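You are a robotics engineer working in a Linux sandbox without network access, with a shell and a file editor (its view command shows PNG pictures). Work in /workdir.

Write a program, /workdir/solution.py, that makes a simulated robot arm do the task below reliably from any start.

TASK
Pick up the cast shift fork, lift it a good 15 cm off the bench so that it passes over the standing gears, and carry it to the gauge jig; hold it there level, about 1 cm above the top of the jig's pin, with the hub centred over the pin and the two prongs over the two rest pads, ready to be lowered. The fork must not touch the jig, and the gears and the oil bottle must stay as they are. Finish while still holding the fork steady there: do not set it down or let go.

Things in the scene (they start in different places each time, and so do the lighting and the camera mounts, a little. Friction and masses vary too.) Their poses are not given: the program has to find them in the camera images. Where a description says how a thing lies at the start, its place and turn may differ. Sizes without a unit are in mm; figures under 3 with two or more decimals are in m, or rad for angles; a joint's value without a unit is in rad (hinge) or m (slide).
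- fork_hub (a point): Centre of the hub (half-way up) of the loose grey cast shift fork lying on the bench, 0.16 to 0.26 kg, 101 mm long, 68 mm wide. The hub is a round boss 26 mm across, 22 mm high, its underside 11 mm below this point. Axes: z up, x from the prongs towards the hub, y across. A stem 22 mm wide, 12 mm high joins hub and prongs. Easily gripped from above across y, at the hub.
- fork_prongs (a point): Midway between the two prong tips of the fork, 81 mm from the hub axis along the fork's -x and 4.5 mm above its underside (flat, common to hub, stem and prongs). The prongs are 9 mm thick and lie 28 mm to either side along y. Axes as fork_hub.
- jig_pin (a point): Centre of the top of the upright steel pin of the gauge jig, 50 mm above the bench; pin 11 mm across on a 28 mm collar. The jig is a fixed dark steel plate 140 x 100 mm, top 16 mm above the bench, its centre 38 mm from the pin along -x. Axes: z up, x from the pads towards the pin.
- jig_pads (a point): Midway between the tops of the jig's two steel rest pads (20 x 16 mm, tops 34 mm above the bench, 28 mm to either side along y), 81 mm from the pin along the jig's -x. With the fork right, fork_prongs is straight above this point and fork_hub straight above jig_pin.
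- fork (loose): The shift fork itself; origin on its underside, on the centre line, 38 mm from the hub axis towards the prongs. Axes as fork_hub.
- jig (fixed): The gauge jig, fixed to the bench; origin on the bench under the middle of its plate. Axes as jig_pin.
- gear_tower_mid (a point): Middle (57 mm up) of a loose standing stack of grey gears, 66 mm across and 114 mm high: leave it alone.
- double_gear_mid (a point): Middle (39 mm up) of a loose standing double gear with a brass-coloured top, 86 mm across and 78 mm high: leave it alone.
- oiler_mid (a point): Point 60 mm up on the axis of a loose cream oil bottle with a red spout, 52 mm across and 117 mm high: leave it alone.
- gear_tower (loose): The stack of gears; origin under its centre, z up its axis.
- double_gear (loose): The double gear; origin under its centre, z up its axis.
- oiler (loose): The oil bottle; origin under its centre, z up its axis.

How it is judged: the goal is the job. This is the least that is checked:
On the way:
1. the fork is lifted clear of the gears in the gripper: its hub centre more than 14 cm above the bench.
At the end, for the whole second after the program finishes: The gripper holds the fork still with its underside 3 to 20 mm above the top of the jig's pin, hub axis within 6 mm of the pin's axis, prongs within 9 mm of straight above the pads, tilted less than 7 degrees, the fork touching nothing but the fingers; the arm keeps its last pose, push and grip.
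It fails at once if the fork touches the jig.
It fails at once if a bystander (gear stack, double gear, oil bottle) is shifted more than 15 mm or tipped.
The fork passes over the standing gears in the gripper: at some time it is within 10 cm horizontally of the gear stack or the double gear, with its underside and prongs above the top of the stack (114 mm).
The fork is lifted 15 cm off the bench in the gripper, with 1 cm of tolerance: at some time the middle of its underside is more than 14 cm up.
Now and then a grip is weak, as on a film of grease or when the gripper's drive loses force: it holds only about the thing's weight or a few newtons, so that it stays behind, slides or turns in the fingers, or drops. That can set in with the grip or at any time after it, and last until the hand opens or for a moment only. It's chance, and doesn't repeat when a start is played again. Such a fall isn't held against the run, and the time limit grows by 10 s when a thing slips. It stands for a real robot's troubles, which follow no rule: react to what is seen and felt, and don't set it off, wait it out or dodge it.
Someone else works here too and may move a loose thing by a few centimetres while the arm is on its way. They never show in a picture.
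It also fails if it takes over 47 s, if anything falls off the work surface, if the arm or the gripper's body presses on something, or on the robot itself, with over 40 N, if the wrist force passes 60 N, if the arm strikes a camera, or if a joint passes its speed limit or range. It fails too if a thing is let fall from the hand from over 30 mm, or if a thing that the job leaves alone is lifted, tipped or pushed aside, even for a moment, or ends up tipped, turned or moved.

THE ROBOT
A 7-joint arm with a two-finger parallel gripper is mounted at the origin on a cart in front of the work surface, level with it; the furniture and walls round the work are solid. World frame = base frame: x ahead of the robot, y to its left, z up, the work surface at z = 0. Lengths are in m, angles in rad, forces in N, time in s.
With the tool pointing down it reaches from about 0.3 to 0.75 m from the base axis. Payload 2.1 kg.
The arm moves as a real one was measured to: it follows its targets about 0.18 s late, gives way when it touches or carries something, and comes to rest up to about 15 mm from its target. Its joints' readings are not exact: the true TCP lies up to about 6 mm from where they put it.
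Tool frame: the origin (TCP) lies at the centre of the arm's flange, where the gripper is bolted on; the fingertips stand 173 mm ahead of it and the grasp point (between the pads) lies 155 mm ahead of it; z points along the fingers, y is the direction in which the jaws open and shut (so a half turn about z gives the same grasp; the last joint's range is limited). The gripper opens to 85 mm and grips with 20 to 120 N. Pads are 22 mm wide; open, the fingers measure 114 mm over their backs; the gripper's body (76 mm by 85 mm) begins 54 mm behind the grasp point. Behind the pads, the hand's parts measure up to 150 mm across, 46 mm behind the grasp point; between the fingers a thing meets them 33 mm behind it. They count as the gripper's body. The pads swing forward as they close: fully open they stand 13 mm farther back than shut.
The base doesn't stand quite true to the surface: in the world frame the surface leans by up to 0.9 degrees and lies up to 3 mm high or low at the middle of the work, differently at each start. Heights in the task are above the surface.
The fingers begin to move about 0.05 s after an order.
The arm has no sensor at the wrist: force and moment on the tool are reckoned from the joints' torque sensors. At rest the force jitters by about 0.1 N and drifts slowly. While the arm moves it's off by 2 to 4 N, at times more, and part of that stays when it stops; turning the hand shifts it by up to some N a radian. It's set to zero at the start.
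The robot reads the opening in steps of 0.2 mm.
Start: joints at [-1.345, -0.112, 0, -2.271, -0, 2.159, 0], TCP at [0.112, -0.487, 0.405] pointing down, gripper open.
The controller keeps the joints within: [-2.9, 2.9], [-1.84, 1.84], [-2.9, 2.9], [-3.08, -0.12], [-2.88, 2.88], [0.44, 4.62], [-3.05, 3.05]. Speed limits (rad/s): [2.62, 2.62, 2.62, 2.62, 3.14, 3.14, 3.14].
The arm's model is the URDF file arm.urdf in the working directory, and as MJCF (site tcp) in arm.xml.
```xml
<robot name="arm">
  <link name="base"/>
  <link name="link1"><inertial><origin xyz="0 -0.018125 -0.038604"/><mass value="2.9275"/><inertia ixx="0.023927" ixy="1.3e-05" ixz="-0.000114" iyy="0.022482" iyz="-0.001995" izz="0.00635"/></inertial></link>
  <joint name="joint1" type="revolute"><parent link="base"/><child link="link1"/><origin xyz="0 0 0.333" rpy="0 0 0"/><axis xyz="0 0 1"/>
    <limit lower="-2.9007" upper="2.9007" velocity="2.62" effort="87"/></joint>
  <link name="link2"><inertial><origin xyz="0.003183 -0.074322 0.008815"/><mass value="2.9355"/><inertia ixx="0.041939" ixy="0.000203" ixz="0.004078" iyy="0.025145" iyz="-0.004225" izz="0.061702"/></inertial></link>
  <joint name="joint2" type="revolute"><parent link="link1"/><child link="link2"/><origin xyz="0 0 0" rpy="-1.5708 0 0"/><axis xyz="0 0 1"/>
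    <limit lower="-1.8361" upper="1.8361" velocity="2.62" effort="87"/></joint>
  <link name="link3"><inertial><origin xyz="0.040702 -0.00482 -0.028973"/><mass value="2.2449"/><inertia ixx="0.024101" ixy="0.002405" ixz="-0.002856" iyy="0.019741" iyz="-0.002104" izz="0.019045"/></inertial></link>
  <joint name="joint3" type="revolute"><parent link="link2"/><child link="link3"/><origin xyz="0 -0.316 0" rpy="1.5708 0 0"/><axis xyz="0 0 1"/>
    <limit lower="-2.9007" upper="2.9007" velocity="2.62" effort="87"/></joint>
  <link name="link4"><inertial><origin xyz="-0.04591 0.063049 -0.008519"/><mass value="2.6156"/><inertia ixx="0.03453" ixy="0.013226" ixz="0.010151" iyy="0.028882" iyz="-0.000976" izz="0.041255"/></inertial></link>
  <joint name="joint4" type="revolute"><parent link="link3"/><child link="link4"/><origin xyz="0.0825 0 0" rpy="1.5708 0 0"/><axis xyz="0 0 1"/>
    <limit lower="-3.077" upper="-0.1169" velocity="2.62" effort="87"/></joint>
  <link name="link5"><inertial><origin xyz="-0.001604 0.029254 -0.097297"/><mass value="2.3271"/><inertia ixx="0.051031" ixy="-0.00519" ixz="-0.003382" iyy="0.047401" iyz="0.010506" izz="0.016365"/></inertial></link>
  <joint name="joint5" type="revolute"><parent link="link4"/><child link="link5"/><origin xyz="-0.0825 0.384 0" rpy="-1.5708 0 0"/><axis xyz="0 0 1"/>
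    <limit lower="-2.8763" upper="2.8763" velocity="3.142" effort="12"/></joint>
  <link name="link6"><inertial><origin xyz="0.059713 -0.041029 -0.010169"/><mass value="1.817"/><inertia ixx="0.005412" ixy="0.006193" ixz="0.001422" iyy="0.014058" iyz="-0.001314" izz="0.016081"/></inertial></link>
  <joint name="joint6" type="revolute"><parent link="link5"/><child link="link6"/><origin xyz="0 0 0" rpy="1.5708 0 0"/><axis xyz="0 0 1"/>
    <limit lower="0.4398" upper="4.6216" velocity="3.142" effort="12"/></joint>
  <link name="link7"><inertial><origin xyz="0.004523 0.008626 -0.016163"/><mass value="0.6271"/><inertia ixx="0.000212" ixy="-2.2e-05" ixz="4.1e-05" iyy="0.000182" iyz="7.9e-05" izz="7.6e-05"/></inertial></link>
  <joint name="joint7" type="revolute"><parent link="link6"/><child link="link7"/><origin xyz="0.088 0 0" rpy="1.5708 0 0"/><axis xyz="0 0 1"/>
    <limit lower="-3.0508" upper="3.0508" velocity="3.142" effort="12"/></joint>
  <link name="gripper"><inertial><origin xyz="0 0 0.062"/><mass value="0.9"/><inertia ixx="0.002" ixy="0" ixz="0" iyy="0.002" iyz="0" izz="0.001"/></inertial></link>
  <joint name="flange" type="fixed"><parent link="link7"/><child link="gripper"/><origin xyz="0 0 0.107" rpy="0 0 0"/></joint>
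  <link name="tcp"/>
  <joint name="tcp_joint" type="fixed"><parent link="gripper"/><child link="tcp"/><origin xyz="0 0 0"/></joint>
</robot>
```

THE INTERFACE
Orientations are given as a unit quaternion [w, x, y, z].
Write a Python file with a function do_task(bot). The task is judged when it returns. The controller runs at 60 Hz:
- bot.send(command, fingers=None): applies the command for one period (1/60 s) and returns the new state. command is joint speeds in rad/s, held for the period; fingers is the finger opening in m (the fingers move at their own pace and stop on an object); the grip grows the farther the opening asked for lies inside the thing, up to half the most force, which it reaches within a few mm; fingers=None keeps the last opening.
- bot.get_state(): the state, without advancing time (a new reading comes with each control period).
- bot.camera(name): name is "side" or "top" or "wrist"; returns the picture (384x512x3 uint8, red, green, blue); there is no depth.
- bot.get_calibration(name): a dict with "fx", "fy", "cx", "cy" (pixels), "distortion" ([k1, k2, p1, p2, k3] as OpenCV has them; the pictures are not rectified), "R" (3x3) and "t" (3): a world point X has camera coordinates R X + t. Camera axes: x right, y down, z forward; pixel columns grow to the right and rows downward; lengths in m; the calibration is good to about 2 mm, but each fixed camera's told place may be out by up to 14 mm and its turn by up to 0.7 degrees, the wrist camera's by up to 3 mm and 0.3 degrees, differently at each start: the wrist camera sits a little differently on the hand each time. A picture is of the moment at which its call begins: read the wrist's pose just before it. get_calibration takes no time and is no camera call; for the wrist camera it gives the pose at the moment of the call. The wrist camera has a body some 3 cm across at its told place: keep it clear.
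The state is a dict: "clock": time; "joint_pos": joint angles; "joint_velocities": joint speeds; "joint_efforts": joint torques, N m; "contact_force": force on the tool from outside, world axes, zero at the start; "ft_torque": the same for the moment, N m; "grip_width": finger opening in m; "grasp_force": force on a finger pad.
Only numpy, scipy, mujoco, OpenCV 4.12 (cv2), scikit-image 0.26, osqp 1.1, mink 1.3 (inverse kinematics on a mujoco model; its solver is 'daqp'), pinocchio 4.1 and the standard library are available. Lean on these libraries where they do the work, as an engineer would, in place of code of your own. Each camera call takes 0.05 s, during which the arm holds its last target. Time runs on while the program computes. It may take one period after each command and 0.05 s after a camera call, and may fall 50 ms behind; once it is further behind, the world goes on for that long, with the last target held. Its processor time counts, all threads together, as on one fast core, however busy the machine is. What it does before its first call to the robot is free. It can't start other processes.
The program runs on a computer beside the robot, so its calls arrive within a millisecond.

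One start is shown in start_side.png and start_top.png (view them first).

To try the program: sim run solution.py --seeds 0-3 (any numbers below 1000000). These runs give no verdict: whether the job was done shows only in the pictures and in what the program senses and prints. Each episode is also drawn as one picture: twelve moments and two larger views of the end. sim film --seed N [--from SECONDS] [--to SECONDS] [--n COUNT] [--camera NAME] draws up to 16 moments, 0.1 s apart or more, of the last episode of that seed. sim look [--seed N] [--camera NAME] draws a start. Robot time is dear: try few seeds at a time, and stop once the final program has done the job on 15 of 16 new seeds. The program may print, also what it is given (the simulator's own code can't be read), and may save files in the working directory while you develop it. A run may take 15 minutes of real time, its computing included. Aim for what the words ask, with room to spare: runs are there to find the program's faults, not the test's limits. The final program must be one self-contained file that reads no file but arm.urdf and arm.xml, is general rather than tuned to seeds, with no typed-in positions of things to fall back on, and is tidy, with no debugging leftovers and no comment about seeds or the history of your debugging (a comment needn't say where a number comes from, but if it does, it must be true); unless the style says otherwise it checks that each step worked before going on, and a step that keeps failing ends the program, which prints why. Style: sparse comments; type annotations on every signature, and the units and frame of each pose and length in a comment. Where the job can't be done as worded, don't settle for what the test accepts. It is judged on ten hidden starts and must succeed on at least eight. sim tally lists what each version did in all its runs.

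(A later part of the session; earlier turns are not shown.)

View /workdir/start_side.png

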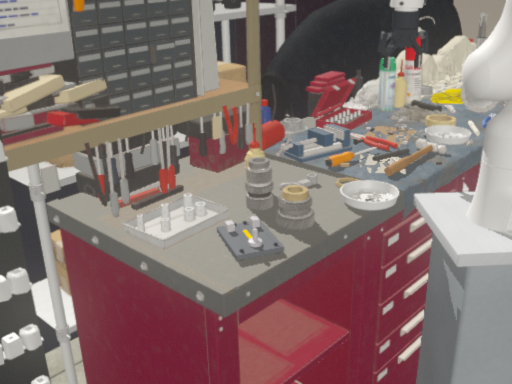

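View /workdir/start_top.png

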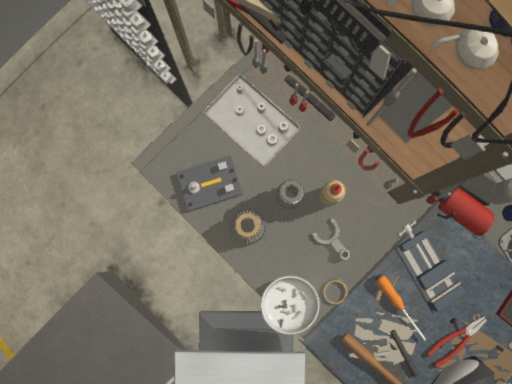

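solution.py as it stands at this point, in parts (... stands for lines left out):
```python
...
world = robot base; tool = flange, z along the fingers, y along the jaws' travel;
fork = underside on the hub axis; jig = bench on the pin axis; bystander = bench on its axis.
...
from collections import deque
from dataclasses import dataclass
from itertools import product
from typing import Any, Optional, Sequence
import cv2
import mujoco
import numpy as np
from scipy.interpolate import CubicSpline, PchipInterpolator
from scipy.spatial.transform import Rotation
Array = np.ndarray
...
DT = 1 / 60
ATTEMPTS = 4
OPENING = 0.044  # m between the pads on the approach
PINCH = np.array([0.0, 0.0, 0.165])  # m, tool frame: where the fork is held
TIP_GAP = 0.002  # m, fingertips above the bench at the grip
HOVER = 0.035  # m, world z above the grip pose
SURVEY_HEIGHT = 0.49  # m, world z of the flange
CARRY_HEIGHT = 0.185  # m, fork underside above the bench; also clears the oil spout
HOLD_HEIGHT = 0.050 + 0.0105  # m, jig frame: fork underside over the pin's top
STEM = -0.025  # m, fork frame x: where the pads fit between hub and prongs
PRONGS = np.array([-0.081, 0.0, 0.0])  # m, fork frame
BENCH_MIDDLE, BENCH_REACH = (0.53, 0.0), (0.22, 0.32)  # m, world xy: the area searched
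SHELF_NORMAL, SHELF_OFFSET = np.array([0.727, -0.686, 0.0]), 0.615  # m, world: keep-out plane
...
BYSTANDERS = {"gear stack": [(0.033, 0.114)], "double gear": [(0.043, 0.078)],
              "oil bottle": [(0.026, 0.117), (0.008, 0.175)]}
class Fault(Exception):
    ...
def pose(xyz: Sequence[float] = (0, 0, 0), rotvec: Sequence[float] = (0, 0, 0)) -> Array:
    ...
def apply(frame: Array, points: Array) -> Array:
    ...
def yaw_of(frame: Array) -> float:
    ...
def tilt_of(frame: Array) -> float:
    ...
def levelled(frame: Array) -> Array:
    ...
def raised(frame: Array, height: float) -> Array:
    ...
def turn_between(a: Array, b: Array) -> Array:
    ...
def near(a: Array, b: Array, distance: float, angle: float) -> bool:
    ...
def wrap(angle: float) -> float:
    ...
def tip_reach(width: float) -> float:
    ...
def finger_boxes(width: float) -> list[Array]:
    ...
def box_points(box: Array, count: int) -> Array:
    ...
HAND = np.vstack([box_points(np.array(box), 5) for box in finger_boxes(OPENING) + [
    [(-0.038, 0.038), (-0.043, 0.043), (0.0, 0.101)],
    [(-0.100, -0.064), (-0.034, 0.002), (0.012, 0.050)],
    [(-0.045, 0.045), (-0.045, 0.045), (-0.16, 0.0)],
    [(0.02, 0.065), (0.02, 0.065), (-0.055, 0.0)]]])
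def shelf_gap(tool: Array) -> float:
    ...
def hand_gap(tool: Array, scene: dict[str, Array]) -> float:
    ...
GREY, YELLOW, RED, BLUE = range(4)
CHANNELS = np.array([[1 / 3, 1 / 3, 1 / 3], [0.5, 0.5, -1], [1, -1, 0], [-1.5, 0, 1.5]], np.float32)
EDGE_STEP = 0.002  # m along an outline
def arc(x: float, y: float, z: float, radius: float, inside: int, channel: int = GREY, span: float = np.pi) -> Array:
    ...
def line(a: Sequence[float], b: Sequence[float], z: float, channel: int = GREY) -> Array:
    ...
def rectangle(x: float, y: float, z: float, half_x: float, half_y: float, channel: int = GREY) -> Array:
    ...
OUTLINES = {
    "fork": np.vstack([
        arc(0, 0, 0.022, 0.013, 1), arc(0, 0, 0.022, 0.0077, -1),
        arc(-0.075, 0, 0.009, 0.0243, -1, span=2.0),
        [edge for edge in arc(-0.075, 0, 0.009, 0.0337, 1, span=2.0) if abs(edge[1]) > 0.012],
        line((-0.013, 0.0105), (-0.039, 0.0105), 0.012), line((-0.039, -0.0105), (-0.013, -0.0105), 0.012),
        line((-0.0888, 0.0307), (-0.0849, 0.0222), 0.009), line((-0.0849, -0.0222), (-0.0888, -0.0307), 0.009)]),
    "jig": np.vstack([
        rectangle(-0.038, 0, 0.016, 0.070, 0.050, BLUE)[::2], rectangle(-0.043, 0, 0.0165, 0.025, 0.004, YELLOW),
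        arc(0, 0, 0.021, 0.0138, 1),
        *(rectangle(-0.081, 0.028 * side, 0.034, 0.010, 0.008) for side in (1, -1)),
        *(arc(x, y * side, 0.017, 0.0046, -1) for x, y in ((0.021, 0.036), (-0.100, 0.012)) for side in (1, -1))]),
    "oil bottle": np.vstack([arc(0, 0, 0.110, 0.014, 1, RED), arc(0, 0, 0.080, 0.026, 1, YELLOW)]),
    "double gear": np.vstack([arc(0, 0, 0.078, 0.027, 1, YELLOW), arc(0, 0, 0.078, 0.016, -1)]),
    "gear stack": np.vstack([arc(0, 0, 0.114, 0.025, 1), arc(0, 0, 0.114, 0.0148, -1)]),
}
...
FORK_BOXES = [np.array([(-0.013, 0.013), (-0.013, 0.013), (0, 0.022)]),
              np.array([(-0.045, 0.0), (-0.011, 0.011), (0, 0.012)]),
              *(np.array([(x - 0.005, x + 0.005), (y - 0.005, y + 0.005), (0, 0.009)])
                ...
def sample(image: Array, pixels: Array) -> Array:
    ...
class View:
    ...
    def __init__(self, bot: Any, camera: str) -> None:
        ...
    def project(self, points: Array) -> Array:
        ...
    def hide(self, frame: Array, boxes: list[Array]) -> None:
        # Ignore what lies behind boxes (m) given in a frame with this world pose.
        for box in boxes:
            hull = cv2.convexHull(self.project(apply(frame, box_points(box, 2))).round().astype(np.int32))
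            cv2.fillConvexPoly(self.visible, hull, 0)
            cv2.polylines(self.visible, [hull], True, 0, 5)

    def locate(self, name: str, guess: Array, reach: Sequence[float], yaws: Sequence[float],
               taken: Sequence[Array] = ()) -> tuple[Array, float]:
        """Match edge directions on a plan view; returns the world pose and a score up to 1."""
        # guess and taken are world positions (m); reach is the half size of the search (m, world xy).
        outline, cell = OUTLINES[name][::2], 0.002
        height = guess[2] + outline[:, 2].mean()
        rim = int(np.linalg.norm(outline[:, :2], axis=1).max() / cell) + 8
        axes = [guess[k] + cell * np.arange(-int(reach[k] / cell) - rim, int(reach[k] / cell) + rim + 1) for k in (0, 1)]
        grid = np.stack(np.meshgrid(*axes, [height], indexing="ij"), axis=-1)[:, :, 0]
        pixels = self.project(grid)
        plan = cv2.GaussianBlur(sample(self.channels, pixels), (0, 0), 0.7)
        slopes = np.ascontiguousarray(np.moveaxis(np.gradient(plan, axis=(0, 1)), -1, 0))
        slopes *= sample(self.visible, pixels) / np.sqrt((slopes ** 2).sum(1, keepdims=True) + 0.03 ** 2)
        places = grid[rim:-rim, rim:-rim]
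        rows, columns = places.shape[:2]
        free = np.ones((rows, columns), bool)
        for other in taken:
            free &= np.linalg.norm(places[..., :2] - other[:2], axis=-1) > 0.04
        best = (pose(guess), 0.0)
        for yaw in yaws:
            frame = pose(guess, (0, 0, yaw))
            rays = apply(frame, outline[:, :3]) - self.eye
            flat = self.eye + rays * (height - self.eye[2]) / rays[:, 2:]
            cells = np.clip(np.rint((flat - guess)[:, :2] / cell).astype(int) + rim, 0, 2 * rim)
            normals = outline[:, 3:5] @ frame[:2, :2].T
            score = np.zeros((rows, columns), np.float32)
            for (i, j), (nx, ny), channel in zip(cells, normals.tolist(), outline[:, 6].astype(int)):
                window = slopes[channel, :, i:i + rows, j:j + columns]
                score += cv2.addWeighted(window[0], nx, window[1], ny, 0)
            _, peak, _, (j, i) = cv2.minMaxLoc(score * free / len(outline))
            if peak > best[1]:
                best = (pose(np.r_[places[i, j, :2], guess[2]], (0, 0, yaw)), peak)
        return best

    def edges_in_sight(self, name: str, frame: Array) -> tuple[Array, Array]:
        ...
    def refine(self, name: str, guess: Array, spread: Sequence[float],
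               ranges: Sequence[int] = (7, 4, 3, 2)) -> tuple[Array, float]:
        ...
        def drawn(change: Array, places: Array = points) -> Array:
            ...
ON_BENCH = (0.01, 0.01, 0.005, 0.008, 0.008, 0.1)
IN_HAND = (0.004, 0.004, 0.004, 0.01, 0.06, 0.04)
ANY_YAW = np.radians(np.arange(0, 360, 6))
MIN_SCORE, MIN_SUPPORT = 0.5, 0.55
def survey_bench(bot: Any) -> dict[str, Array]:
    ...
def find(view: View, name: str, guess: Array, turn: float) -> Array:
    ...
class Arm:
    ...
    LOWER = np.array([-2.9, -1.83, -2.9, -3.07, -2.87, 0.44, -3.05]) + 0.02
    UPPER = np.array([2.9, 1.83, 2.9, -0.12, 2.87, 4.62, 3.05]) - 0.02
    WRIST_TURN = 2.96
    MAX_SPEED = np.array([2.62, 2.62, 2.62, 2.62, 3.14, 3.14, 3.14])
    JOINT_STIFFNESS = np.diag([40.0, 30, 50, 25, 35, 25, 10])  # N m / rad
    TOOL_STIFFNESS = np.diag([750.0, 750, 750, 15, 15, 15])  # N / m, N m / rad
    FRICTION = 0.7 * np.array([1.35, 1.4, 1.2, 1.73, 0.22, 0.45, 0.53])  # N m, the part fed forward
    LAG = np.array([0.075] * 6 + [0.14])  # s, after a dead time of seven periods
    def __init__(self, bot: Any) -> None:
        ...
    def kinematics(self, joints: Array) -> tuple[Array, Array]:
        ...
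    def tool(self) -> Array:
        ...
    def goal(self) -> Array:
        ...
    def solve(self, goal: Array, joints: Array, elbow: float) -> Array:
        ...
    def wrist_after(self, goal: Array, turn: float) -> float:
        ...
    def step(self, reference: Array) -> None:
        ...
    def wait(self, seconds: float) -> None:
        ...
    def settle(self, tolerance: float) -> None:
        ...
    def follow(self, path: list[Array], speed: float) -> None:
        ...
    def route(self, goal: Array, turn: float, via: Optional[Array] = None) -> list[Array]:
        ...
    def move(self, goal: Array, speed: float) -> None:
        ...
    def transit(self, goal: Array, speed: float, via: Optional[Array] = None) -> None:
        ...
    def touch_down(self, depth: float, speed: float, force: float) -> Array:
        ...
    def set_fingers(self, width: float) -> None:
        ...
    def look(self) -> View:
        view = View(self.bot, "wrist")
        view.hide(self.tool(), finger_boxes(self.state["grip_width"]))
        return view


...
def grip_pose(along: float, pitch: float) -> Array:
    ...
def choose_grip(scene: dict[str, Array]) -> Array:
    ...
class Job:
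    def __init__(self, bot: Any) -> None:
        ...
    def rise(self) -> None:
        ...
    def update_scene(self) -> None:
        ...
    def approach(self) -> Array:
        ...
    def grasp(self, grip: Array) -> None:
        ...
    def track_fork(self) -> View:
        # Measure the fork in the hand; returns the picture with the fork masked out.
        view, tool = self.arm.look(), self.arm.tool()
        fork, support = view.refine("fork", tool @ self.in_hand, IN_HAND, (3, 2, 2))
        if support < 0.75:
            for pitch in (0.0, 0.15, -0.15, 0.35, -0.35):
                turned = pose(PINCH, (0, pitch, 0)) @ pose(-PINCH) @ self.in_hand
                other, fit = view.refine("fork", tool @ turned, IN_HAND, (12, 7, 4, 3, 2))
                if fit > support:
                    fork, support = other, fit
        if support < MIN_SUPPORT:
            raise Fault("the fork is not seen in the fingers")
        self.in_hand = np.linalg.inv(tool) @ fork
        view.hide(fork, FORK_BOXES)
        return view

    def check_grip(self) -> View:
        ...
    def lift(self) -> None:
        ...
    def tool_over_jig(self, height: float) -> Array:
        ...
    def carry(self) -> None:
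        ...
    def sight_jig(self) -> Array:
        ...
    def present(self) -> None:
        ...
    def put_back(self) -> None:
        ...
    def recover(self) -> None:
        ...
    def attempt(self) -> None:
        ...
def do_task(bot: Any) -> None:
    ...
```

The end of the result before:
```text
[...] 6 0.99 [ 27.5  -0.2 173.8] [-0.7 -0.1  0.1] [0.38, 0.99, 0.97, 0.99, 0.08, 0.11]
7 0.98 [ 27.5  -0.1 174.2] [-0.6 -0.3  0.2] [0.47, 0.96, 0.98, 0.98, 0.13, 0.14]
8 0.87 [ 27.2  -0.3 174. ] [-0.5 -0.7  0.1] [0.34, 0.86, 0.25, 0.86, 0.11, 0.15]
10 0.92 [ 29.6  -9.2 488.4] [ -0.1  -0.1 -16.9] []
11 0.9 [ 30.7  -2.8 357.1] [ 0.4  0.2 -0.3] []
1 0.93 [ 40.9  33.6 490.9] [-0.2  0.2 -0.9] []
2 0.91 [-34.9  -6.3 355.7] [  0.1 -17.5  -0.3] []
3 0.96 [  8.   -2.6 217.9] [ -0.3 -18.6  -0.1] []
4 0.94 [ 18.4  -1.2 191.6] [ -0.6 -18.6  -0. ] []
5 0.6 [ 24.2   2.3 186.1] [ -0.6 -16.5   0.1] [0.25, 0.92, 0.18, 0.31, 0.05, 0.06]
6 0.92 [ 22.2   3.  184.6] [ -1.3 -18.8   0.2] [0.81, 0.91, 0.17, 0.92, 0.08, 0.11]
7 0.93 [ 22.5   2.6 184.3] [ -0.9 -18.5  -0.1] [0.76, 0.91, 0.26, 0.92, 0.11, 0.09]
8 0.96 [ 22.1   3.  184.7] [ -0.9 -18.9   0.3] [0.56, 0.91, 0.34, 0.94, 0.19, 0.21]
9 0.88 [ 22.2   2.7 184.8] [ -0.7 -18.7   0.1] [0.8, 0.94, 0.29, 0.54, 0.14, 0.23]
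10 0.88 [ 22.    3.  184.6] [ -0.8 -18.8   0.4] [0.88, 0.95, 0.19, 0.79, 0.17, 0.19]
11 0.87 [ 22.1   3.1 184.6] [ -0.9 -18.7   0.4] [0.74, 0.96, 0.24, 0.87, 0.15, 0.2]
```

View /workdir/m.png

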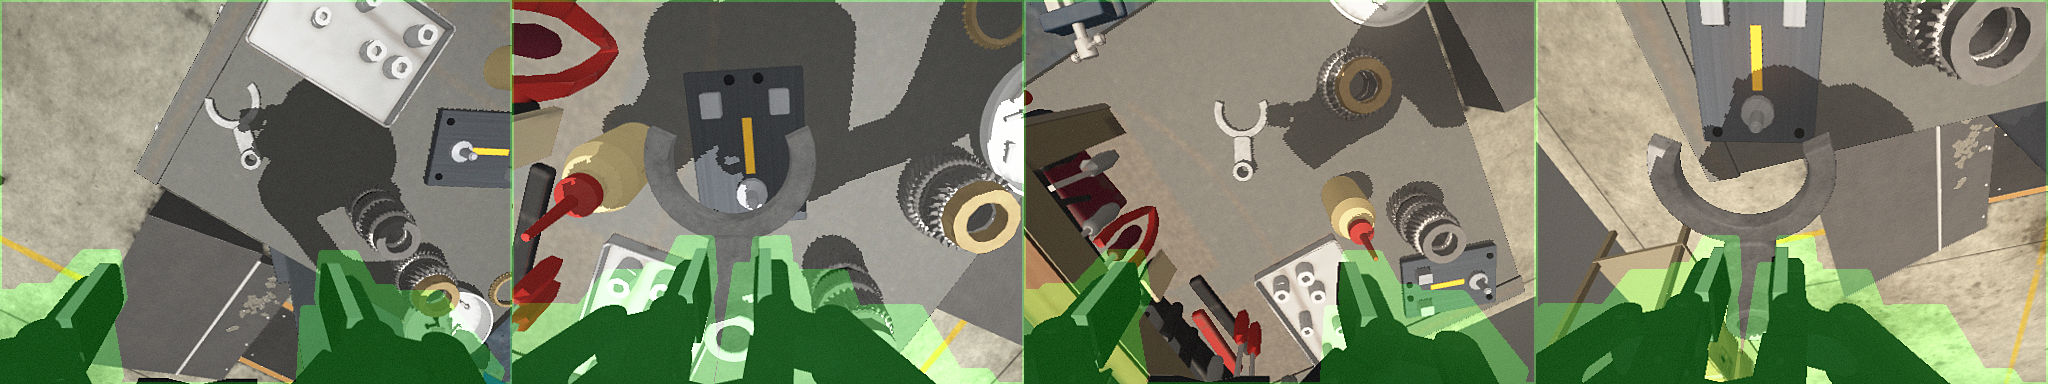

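```bash
cd /workdir; python3 - <<'E'
s=open('solution.py').read()
def R(a,b):
    global s
    assert s.count(a)==1,a
    s=s.replace(a,b)
R('''        view.hide(self.tool(), finger_boxes(self.state["grip_width"]))''','''        view.hide_fingers(self.tool(), self.state["grip_width"])''')
R('''    def locate(self''','''    def hide_fingers(self, tool: Array, width: float) -> None:
        # tool is a world pose, width the opening (m). The fingers are the black pixels within their boxes.
        clear = self.visible * cv2.erode((self.channels[..., GREY] > np.log(50)).astype(np.uint8), np.ones((7, 7)))
        self.hide(tool, finger_boxes(width))
        self.visible = np.maximum(self.visible, clear)

    def locate(self''')
R("if support < 0.75:","if support < 0.8:")
open('solution.py','w').write(s)
E
sed -i "s/v.hide(t,S.finger_boxes(st\['grip_width'\]))/v.hide_fingers(t,st['grip_width'])/" re.py.txt; python3 re.py.txt 31082 23942
cat solution.py hook.txt > dbg.py; sim run dbg.py --seeds 0,9,10,16,23
```

```text
1 0.91 [ 24.2  -8.3 487.8] [ -0.1  -0.3 -17.8] []
2 0.89 [ 30.   -4.1 357.4] [ 0.6 -0.  -0.7] []
3 0.92 [ 25.    1.4 208.2] [-0.2 -1.1  0.1] []
4 0.92 [ 26.3   0.4 181.9] [-0.2 -1.   0. ] []
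5 0.89 [ 27.3  -0.3 175.6] [-0.5 -1.4  0.1] [0.36, 0.94, 0.35, 0.94, 0.09, 0.1]
6 1.0 [ 27.4  -0.2 175.6] [-0.8 -1.5  0.1] [0.3, 1.0, 0.65, 1.0, 0.1, 0.09]
7 0.98 [ 27.4  -0.2 175.8] [-0.6 -1.5  0.1] [0.35, 0.98, 0.96, 0.98, 0.14, 0.16]
8 0.88 [ 27.1  -0.3 175.4] [-0.5 -1.8  0.1] [0.29, 0.89, 0.39, 0.89, 0.1, 0.14]
10 0.92 [ 29.6  -9.2 488.4] [ -0.1  -0.1 -16.9] []
11 0.9 [ 30.7  -2.8 357.1] [ 0.4  0.2 -0.3] []
1 0.93 [ 40.9  33.6 490.9] [-0.2  0.2 -0.9] []
2 0.91 [-34.9  -6.3 355.7] [  0.1 -17.5  -0.3] []
3 0.96 [  8.   -2.6 217.9] [ -0.3 -18.6  -0.1] []
4 0.94 [ 18.4  -1.2 191.6] [ -0.6 -18.6  -0. ] []
5 0.65 [ 24.1   2.3 186.2] [ -0.5 -16.7   0.2] [0.36, 0.9, 0.18, 0.24, 0.07, 0.09]
6 0.93 [ 22.2   3.  184.8] [ -1.3 -18.9   0.2] [0.84, 0.92, 0.23, 0.92, 0.09, 0.15]
7 0.94 [ 22.3   3.  184.8] [ -1.  -19.    0.2] [0.76, 0.91, 0.29, 0.91, 0.11, 0.14]
8 0.97 [ 22.    2.9 184.9] [ -0.9 -19.1   0.3] [0.4, 0.93, 0.32, 0.93, 0.18, 0.17]
9 0.9 [ 22.2   2.9 185. ] [ -0.8 -18.8   0.3] [0.75, 0.96, 0.34, 0.93, 0.1, 0.22]
10 0.89 [ 22.    3.  184.8] [ -0.8 -18.9   0.3] [0.82, 0.93, 0.22, 0.89, 0.16, 0.21]
11 0.89 [ 22.    3.1 184.9] [ -1.  -19.    0.3] [0.58, 0.93, 0.25, 0.89, 0.14, 0.19]
seed 0: ran (19.14 s, 0.56 s of it while the program computed)
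  peaks (forces smoothed over 0.04 s; joint_speed as a share of its limit): {'wrist_N': 5.33, 'joint_speed': 0.55}
  printed:
    d/r31082.pk
    grip [-25.   -0.   10.1] -0.0 97
    touch 8.6 13.3
    Holding the fork over the jig: hub 1.7 mm and prongs 1.3 mm from their places, tilt 0.1 degrees.
    f0.91 f0.89 f0.94 f0.93 f0.90 f0.98 f0.98 f0.88 j0.96 f0.87 j0.90 f0.87 j0.94 f0.85 j0.94 f0.87 j0.94
seed 9: ran (20.98 s, 0.5 s of it while the program computed)
  peaks (forces smoothed over 0.04 s; joint_speed as a share of its limit): {'wrist_N': 5.67, 'joint_speed': 0.59}; upsets: ['fork was moved 22 mm at 3.5 s']
  printed:
    d/r15288.pk
    grip [ 1.6 -0.  13.3] 20.0 5
    grip [ 0.5 -0.  11.8] 10.0 11
    touch 8.6 11.2
    Holding the fork over the jig: hub 1.3 mm and prongs 1.2 mm from their places, tilt 0.1 degrees.
    f1.00 f1.00 f0.99 f0.98 f0.98 f0.99 f0.97 f0.99 f0.99 j0.99 f0.98 j0.95 f0.98 j0.91 f0.98 j0.92
seed 10: ran (19.51 s, 0.56 s of it while the program computed)
  peaks (forces smoothed over 0.04 s; joint_speed as a share of its limit): {'wrist_N': 7.25, 'joint_speed': 0.57}
  printed:
    d/r87279.pk
    grip [ 1.6 -0.  13.3] 20.0 14
    touch 4.8 11.0
    Holding the fork over the jig: hub 1.0 mm and prongs 1.0 mm from their places, tilt 0.2 degrees.
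    f1.00 f1.00 f0.98 f0.97 f0.97 f0.94 f0.97 f0.96 j0.98 f0.97 j0.95 f0.96 j0.88 f0.95 j0.91 f0.96 j0.91
seed 16: ran (24.87 s, 0.53 s of it while the program computed)
  peaks (forces smoothed over 0.04 s; joint_speed as a share of its limit): {'wrist_N': 7.45, 'joint_speed': 0.62}; upsets: ['fork was moved 20 mm at 3.3 s']
  printed:
    d/r11242.pk
    grip [-26.3  -0.   13.1] -18.0 10
    grip [-25.5  -0.   11.8] -10.0 12
    touch 10.4 15.3
    Holding the fork over the jig: hub 2.1 mm and prongs 1.9 mm from their places, tilt 0.7 degrees.
    f1.00 f0.88 f0.87 f0.99 f0.98 f0.96 f0.95 f0.90 f0.96 j0.89 f0.98 j0.85 f0.98 j0.85 f0.99 j0.81 f0.97 j0.84 f0.97 j0.84
seed 23: ran (20.81 s, 0.54 s of it while the program computed)
  peaks (forces smoothed over 0.04 s; joint_speed as a share of its limit): {'wrist_N': 5.46, 'joint_speed': 0.64}; upsets: ['fork was moved 27 mm at 3.4 s']
  printed:
    d/r50856.pk
    grip [-25.   -0.   10.1] -0.0 139
    grip [-25.   -0.   10.1] -0.0 165
    touch 9.9 13.0
    Holding the fork over the jig: hub 1.2 mm and prongs 1.0 mm from their places, tilt 1.0 degrees.
    f1.00 f0.96 f0.93 f0.90 f0.91 f0.93 f0.96 f0.95 f0.97 j0.98 f0.93 j0.94 f0.90 j0.88 f0.91 j0.88
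seed 0 drawn, picture: /workdir/pics/film_9_0.png
seed 9 drawn, picture: /workdir/pics/film_9_9.png
seed 10 drawn, picture: /workdir/pics/film_9_10.png
seed 16 drawn, picture: /workdir/pics/film_9_16.png
seed 23 drawn, picture: /workdir/pics/film_9_23.png
5 run
```

View /workdir/pics/film_9_10.png

```bash
cd /workdir; sim run dbg.py --seeds 31-38 | grep -v drawn
```

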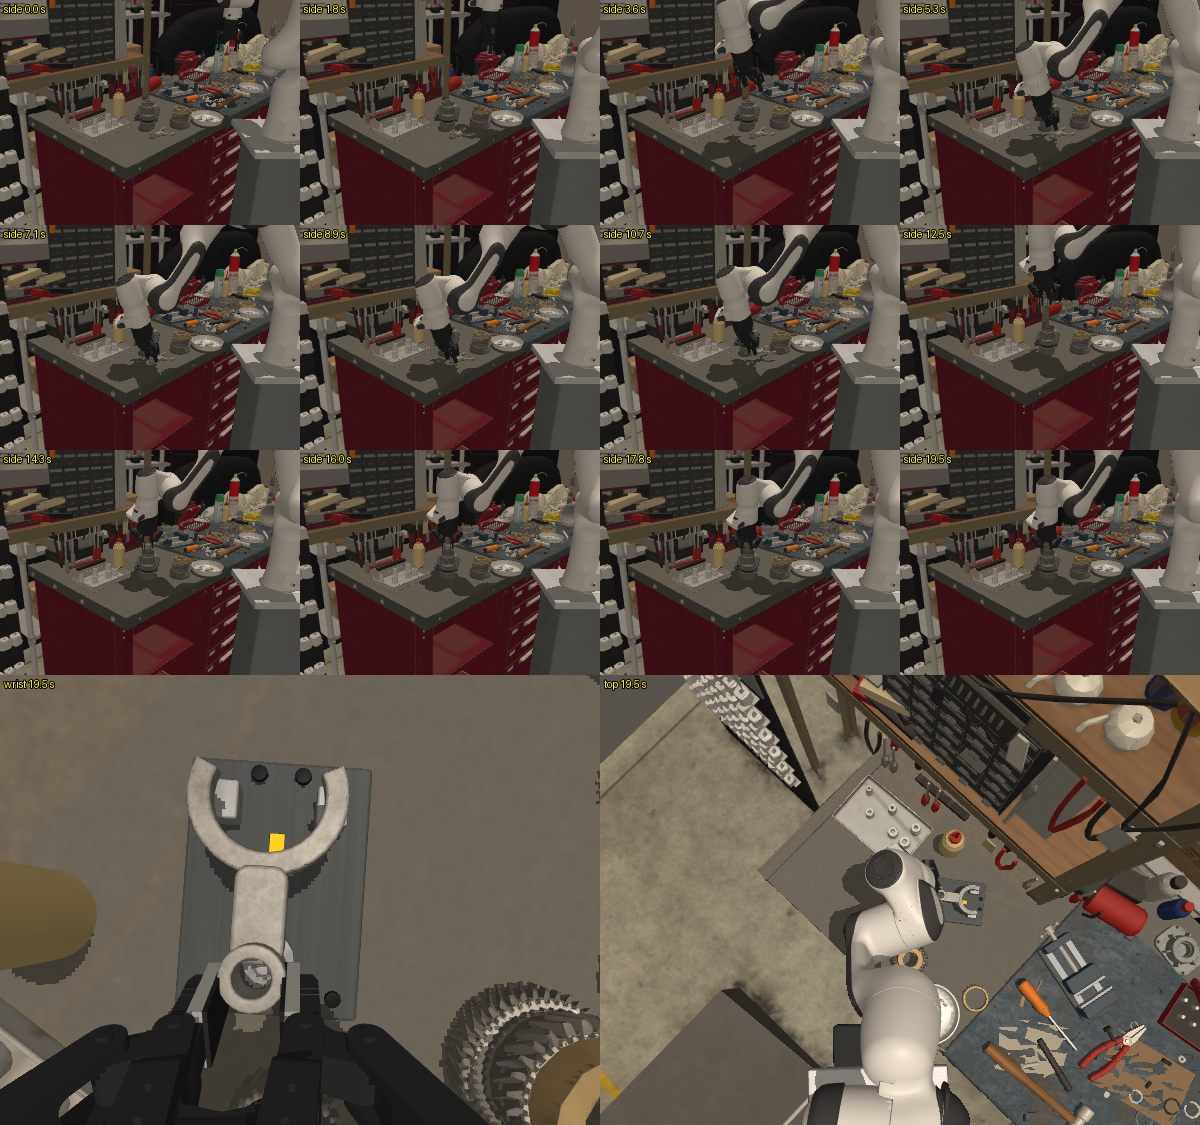

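```text
seed 31: ran (22.08 s, 0.55 s of it while the program computed)
  peaks (forces smoothed over 0.04 s; joint_speed as a share of its limit): {'wrist_N': 5.95, 'joint_speed': 0.55}; upsets: ['fork was moved 18 mm at 3.2 s']
  printed:
    d/r45820.pk
    grip [-25.5  -0.   11.8] -10.0 3
    grip [-26.3  -0.   13.1] -18.0 5
    touch 8.8 12.3
    Holding the fork over the jig: hub 2.0 mm and prongs 1.8 mm from their places, tilt 0.9 degrees.
    f1.00 f0.85 f0.86 f0.92 f0.89 f0.88 f0.87 f0.93 f0.95 j0.90 f0.95 j0.80 f0.94 j0.80 f0.93 j0.80 f0.93 j0.80 f0.92 j0.80 f0.94 j0.80 f0.93 j0.80 f0.93 j0.80
seed 32: ran (18.8 s, 0.53 s of it while the program computed)
  peaks (forces smoothed over 0.04 s; joint_speed as a share of its limit): {'wrist_N': 7.4, 'joint_speed': 0.5}
  printed:
    d/r29014.pk
    grip [-25.   -0.   10.1] -0.0 44
    touch 8.8 12.3
    Holding the fork over the jig: hub 0.9 mm and prongs 1.0 mm from their places, tilt 0.4 degrees.
    f0.91 f0.91 f0.98 f0.97 f1.00 f0.97 f1.00 f0.94 j0.96 f0.93 j0.95 f0.93 j0.92 f0.94 j0.90
seed 33: ran (19.97 s, 0.58 s of it while the program computed)
  peaks (forces smoothed over 0.04 s; joint_speed as a share of its limit): {'wrist_N': 9.65, 'joint_speed': 0.63}; upsets: ['fork was moved 18 mm at 3.1 s']
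  printed:
    d/r86389.pk
    grip [-25.   -0.   10.1] -0.0 42
    grip [-25.   -0.   10.1] -0.0 39
    touch 7.3 10.0
    Holding the fork over the jig: hub 1.5 mm and prongs 1.4 mm from their places, tilt 0.4 degrees.
    f1.00 f1.00 f0.91 f0.97 f0.97 f0.96 f0.95 f0.97 f0.95 j0.98 f0.97 j0.95 f0.96 j0.96 f0.96 j0.93
seed 34: ran (20.65 s, 0.6 s of it while the program computed)
  peaks (forces smoothed over 0.04 s; joint_speed as a share of its limit): {'wrist_N': 6.13, 'joint_speed': 0.54}
  printed:
    d/r3388.pk
    grip [-24.5  -0.   11.8] 10.0 86
    touch 7.8 12.0
    Holding the fork over the jig: hub 1.6 mm and prongs 1.4 mm from their places, tilt 0.6 degrees.
    f0.97 f1.00 f0.93 f0.95 f0.52 f0.95 f0.96 f0.90 f0.96 f0.70 f0.93 f0.99 f0.96 j0.97 f0.97 j0.97 f0.96 j0.96 f0.96 j0.96
seed 35: ran (17.87 s, 2.16 s of it while the program computed)
  peaks (forces smoothed over 0.04 s; joint_speed as a share of its limit): {'wrist_N': 3.4, 'joint_speed': 0.64}
  printed:
    d/r76756.pk
    Attempt 1 failed at 2.6 s: there is no room for the hand beside the fork.
    Attempt 2 failed at 7.2 s: there is no room for the hand beside the fork.
    Attempt 3 failed at 11.8 s: there is no room for the hand beside the fork.
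    Attempt 4 failed at 16.5 s: there is no room for the hand beside the fork.
    Giving up: the job is not done.
    f0.98 f0.99 f0.97 f0.98
seed 36: ran (18.78 s, 0.57 s of it while the program computed)
  peaks (forces smoothed over 0.04 s; joint_speed as a share of its limit): {'wrist_N': 6.63, 'joint_speed': 0.58}
  printed:
    d/r76443.pk
    grip [-25.   -0.   10.1] -0.0 65
    touch 6.8 11.3
    Holding the fork over the jig: hub 1.6 mm and prongs 1.5 mm from their places, tilt 0.7 degrees.
    f0.98 f0.91 f0.92 f0.89 f0.87 f0.89 f0.95 f0.98 j0.99 f0.96 j0.97 f0.97 j0.95 f0.97 j0.95
seed 37: ran (15.43 s, 2.02 s of it while the program computed)
  peaks (forces smoothed over 0.04 s; joint_speed as a share of its limit): {'wrist_N': 3.55, 'joint_speed': 0.49}
  printed:
    d/r16351.pk
    Attempt 1 failed at 2.1 s: there is no room for the hand beside the fork.
    Attempt 2 failed at 6.1 s: there is no room for the hand beside the fork.
    Attempt 3 failed at 10.1 s: there is no room for the hand beside the fork.
    Attempt 4 failed at 14.1 s: there is no room for the hand beside the fork.
    Giving up: the job is not done.
    f0.91 f0.92 f0.92 f0.91
seed 38: ran (24.02 s, 0.57 s of it while the program computed)
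  peaks (forces smoothed over 0.04 s; joint_speed as a share of its limit): {'wrist_N': 8.39, 'joint_speed': 0.58}; upsets: ['fork was moved 34 mm at 3.1 s']
  printed:
    d/r20646.pk
    grip [-25.   -0.   10.1] -0.0 24
    grip [-25.5  -0.   11.8] -10.0 4
    touch 10.3 13.8
    Holding the fork over the jig: hub 2.5 mm and prongs 2.4 mm from their places, tilt 1.5 degrees.
    f0.98 f0.89 f0.86 f0.98 f0.98 f1.00 f0.95 f0.98 f1.00 j0.93 f0.88 j0.86 f0.89 j0.70 f0.89 j0.82 f0.90 j0.80 f0.91 j0.81 f0.91 j0.81 f0.89 j0.81 f0.92 j0.80 f0.90 j0.82 f0.90 j0.83 f0.90 j0.82 f0.89 j0.81 f0.91 j0.83
8 run
```

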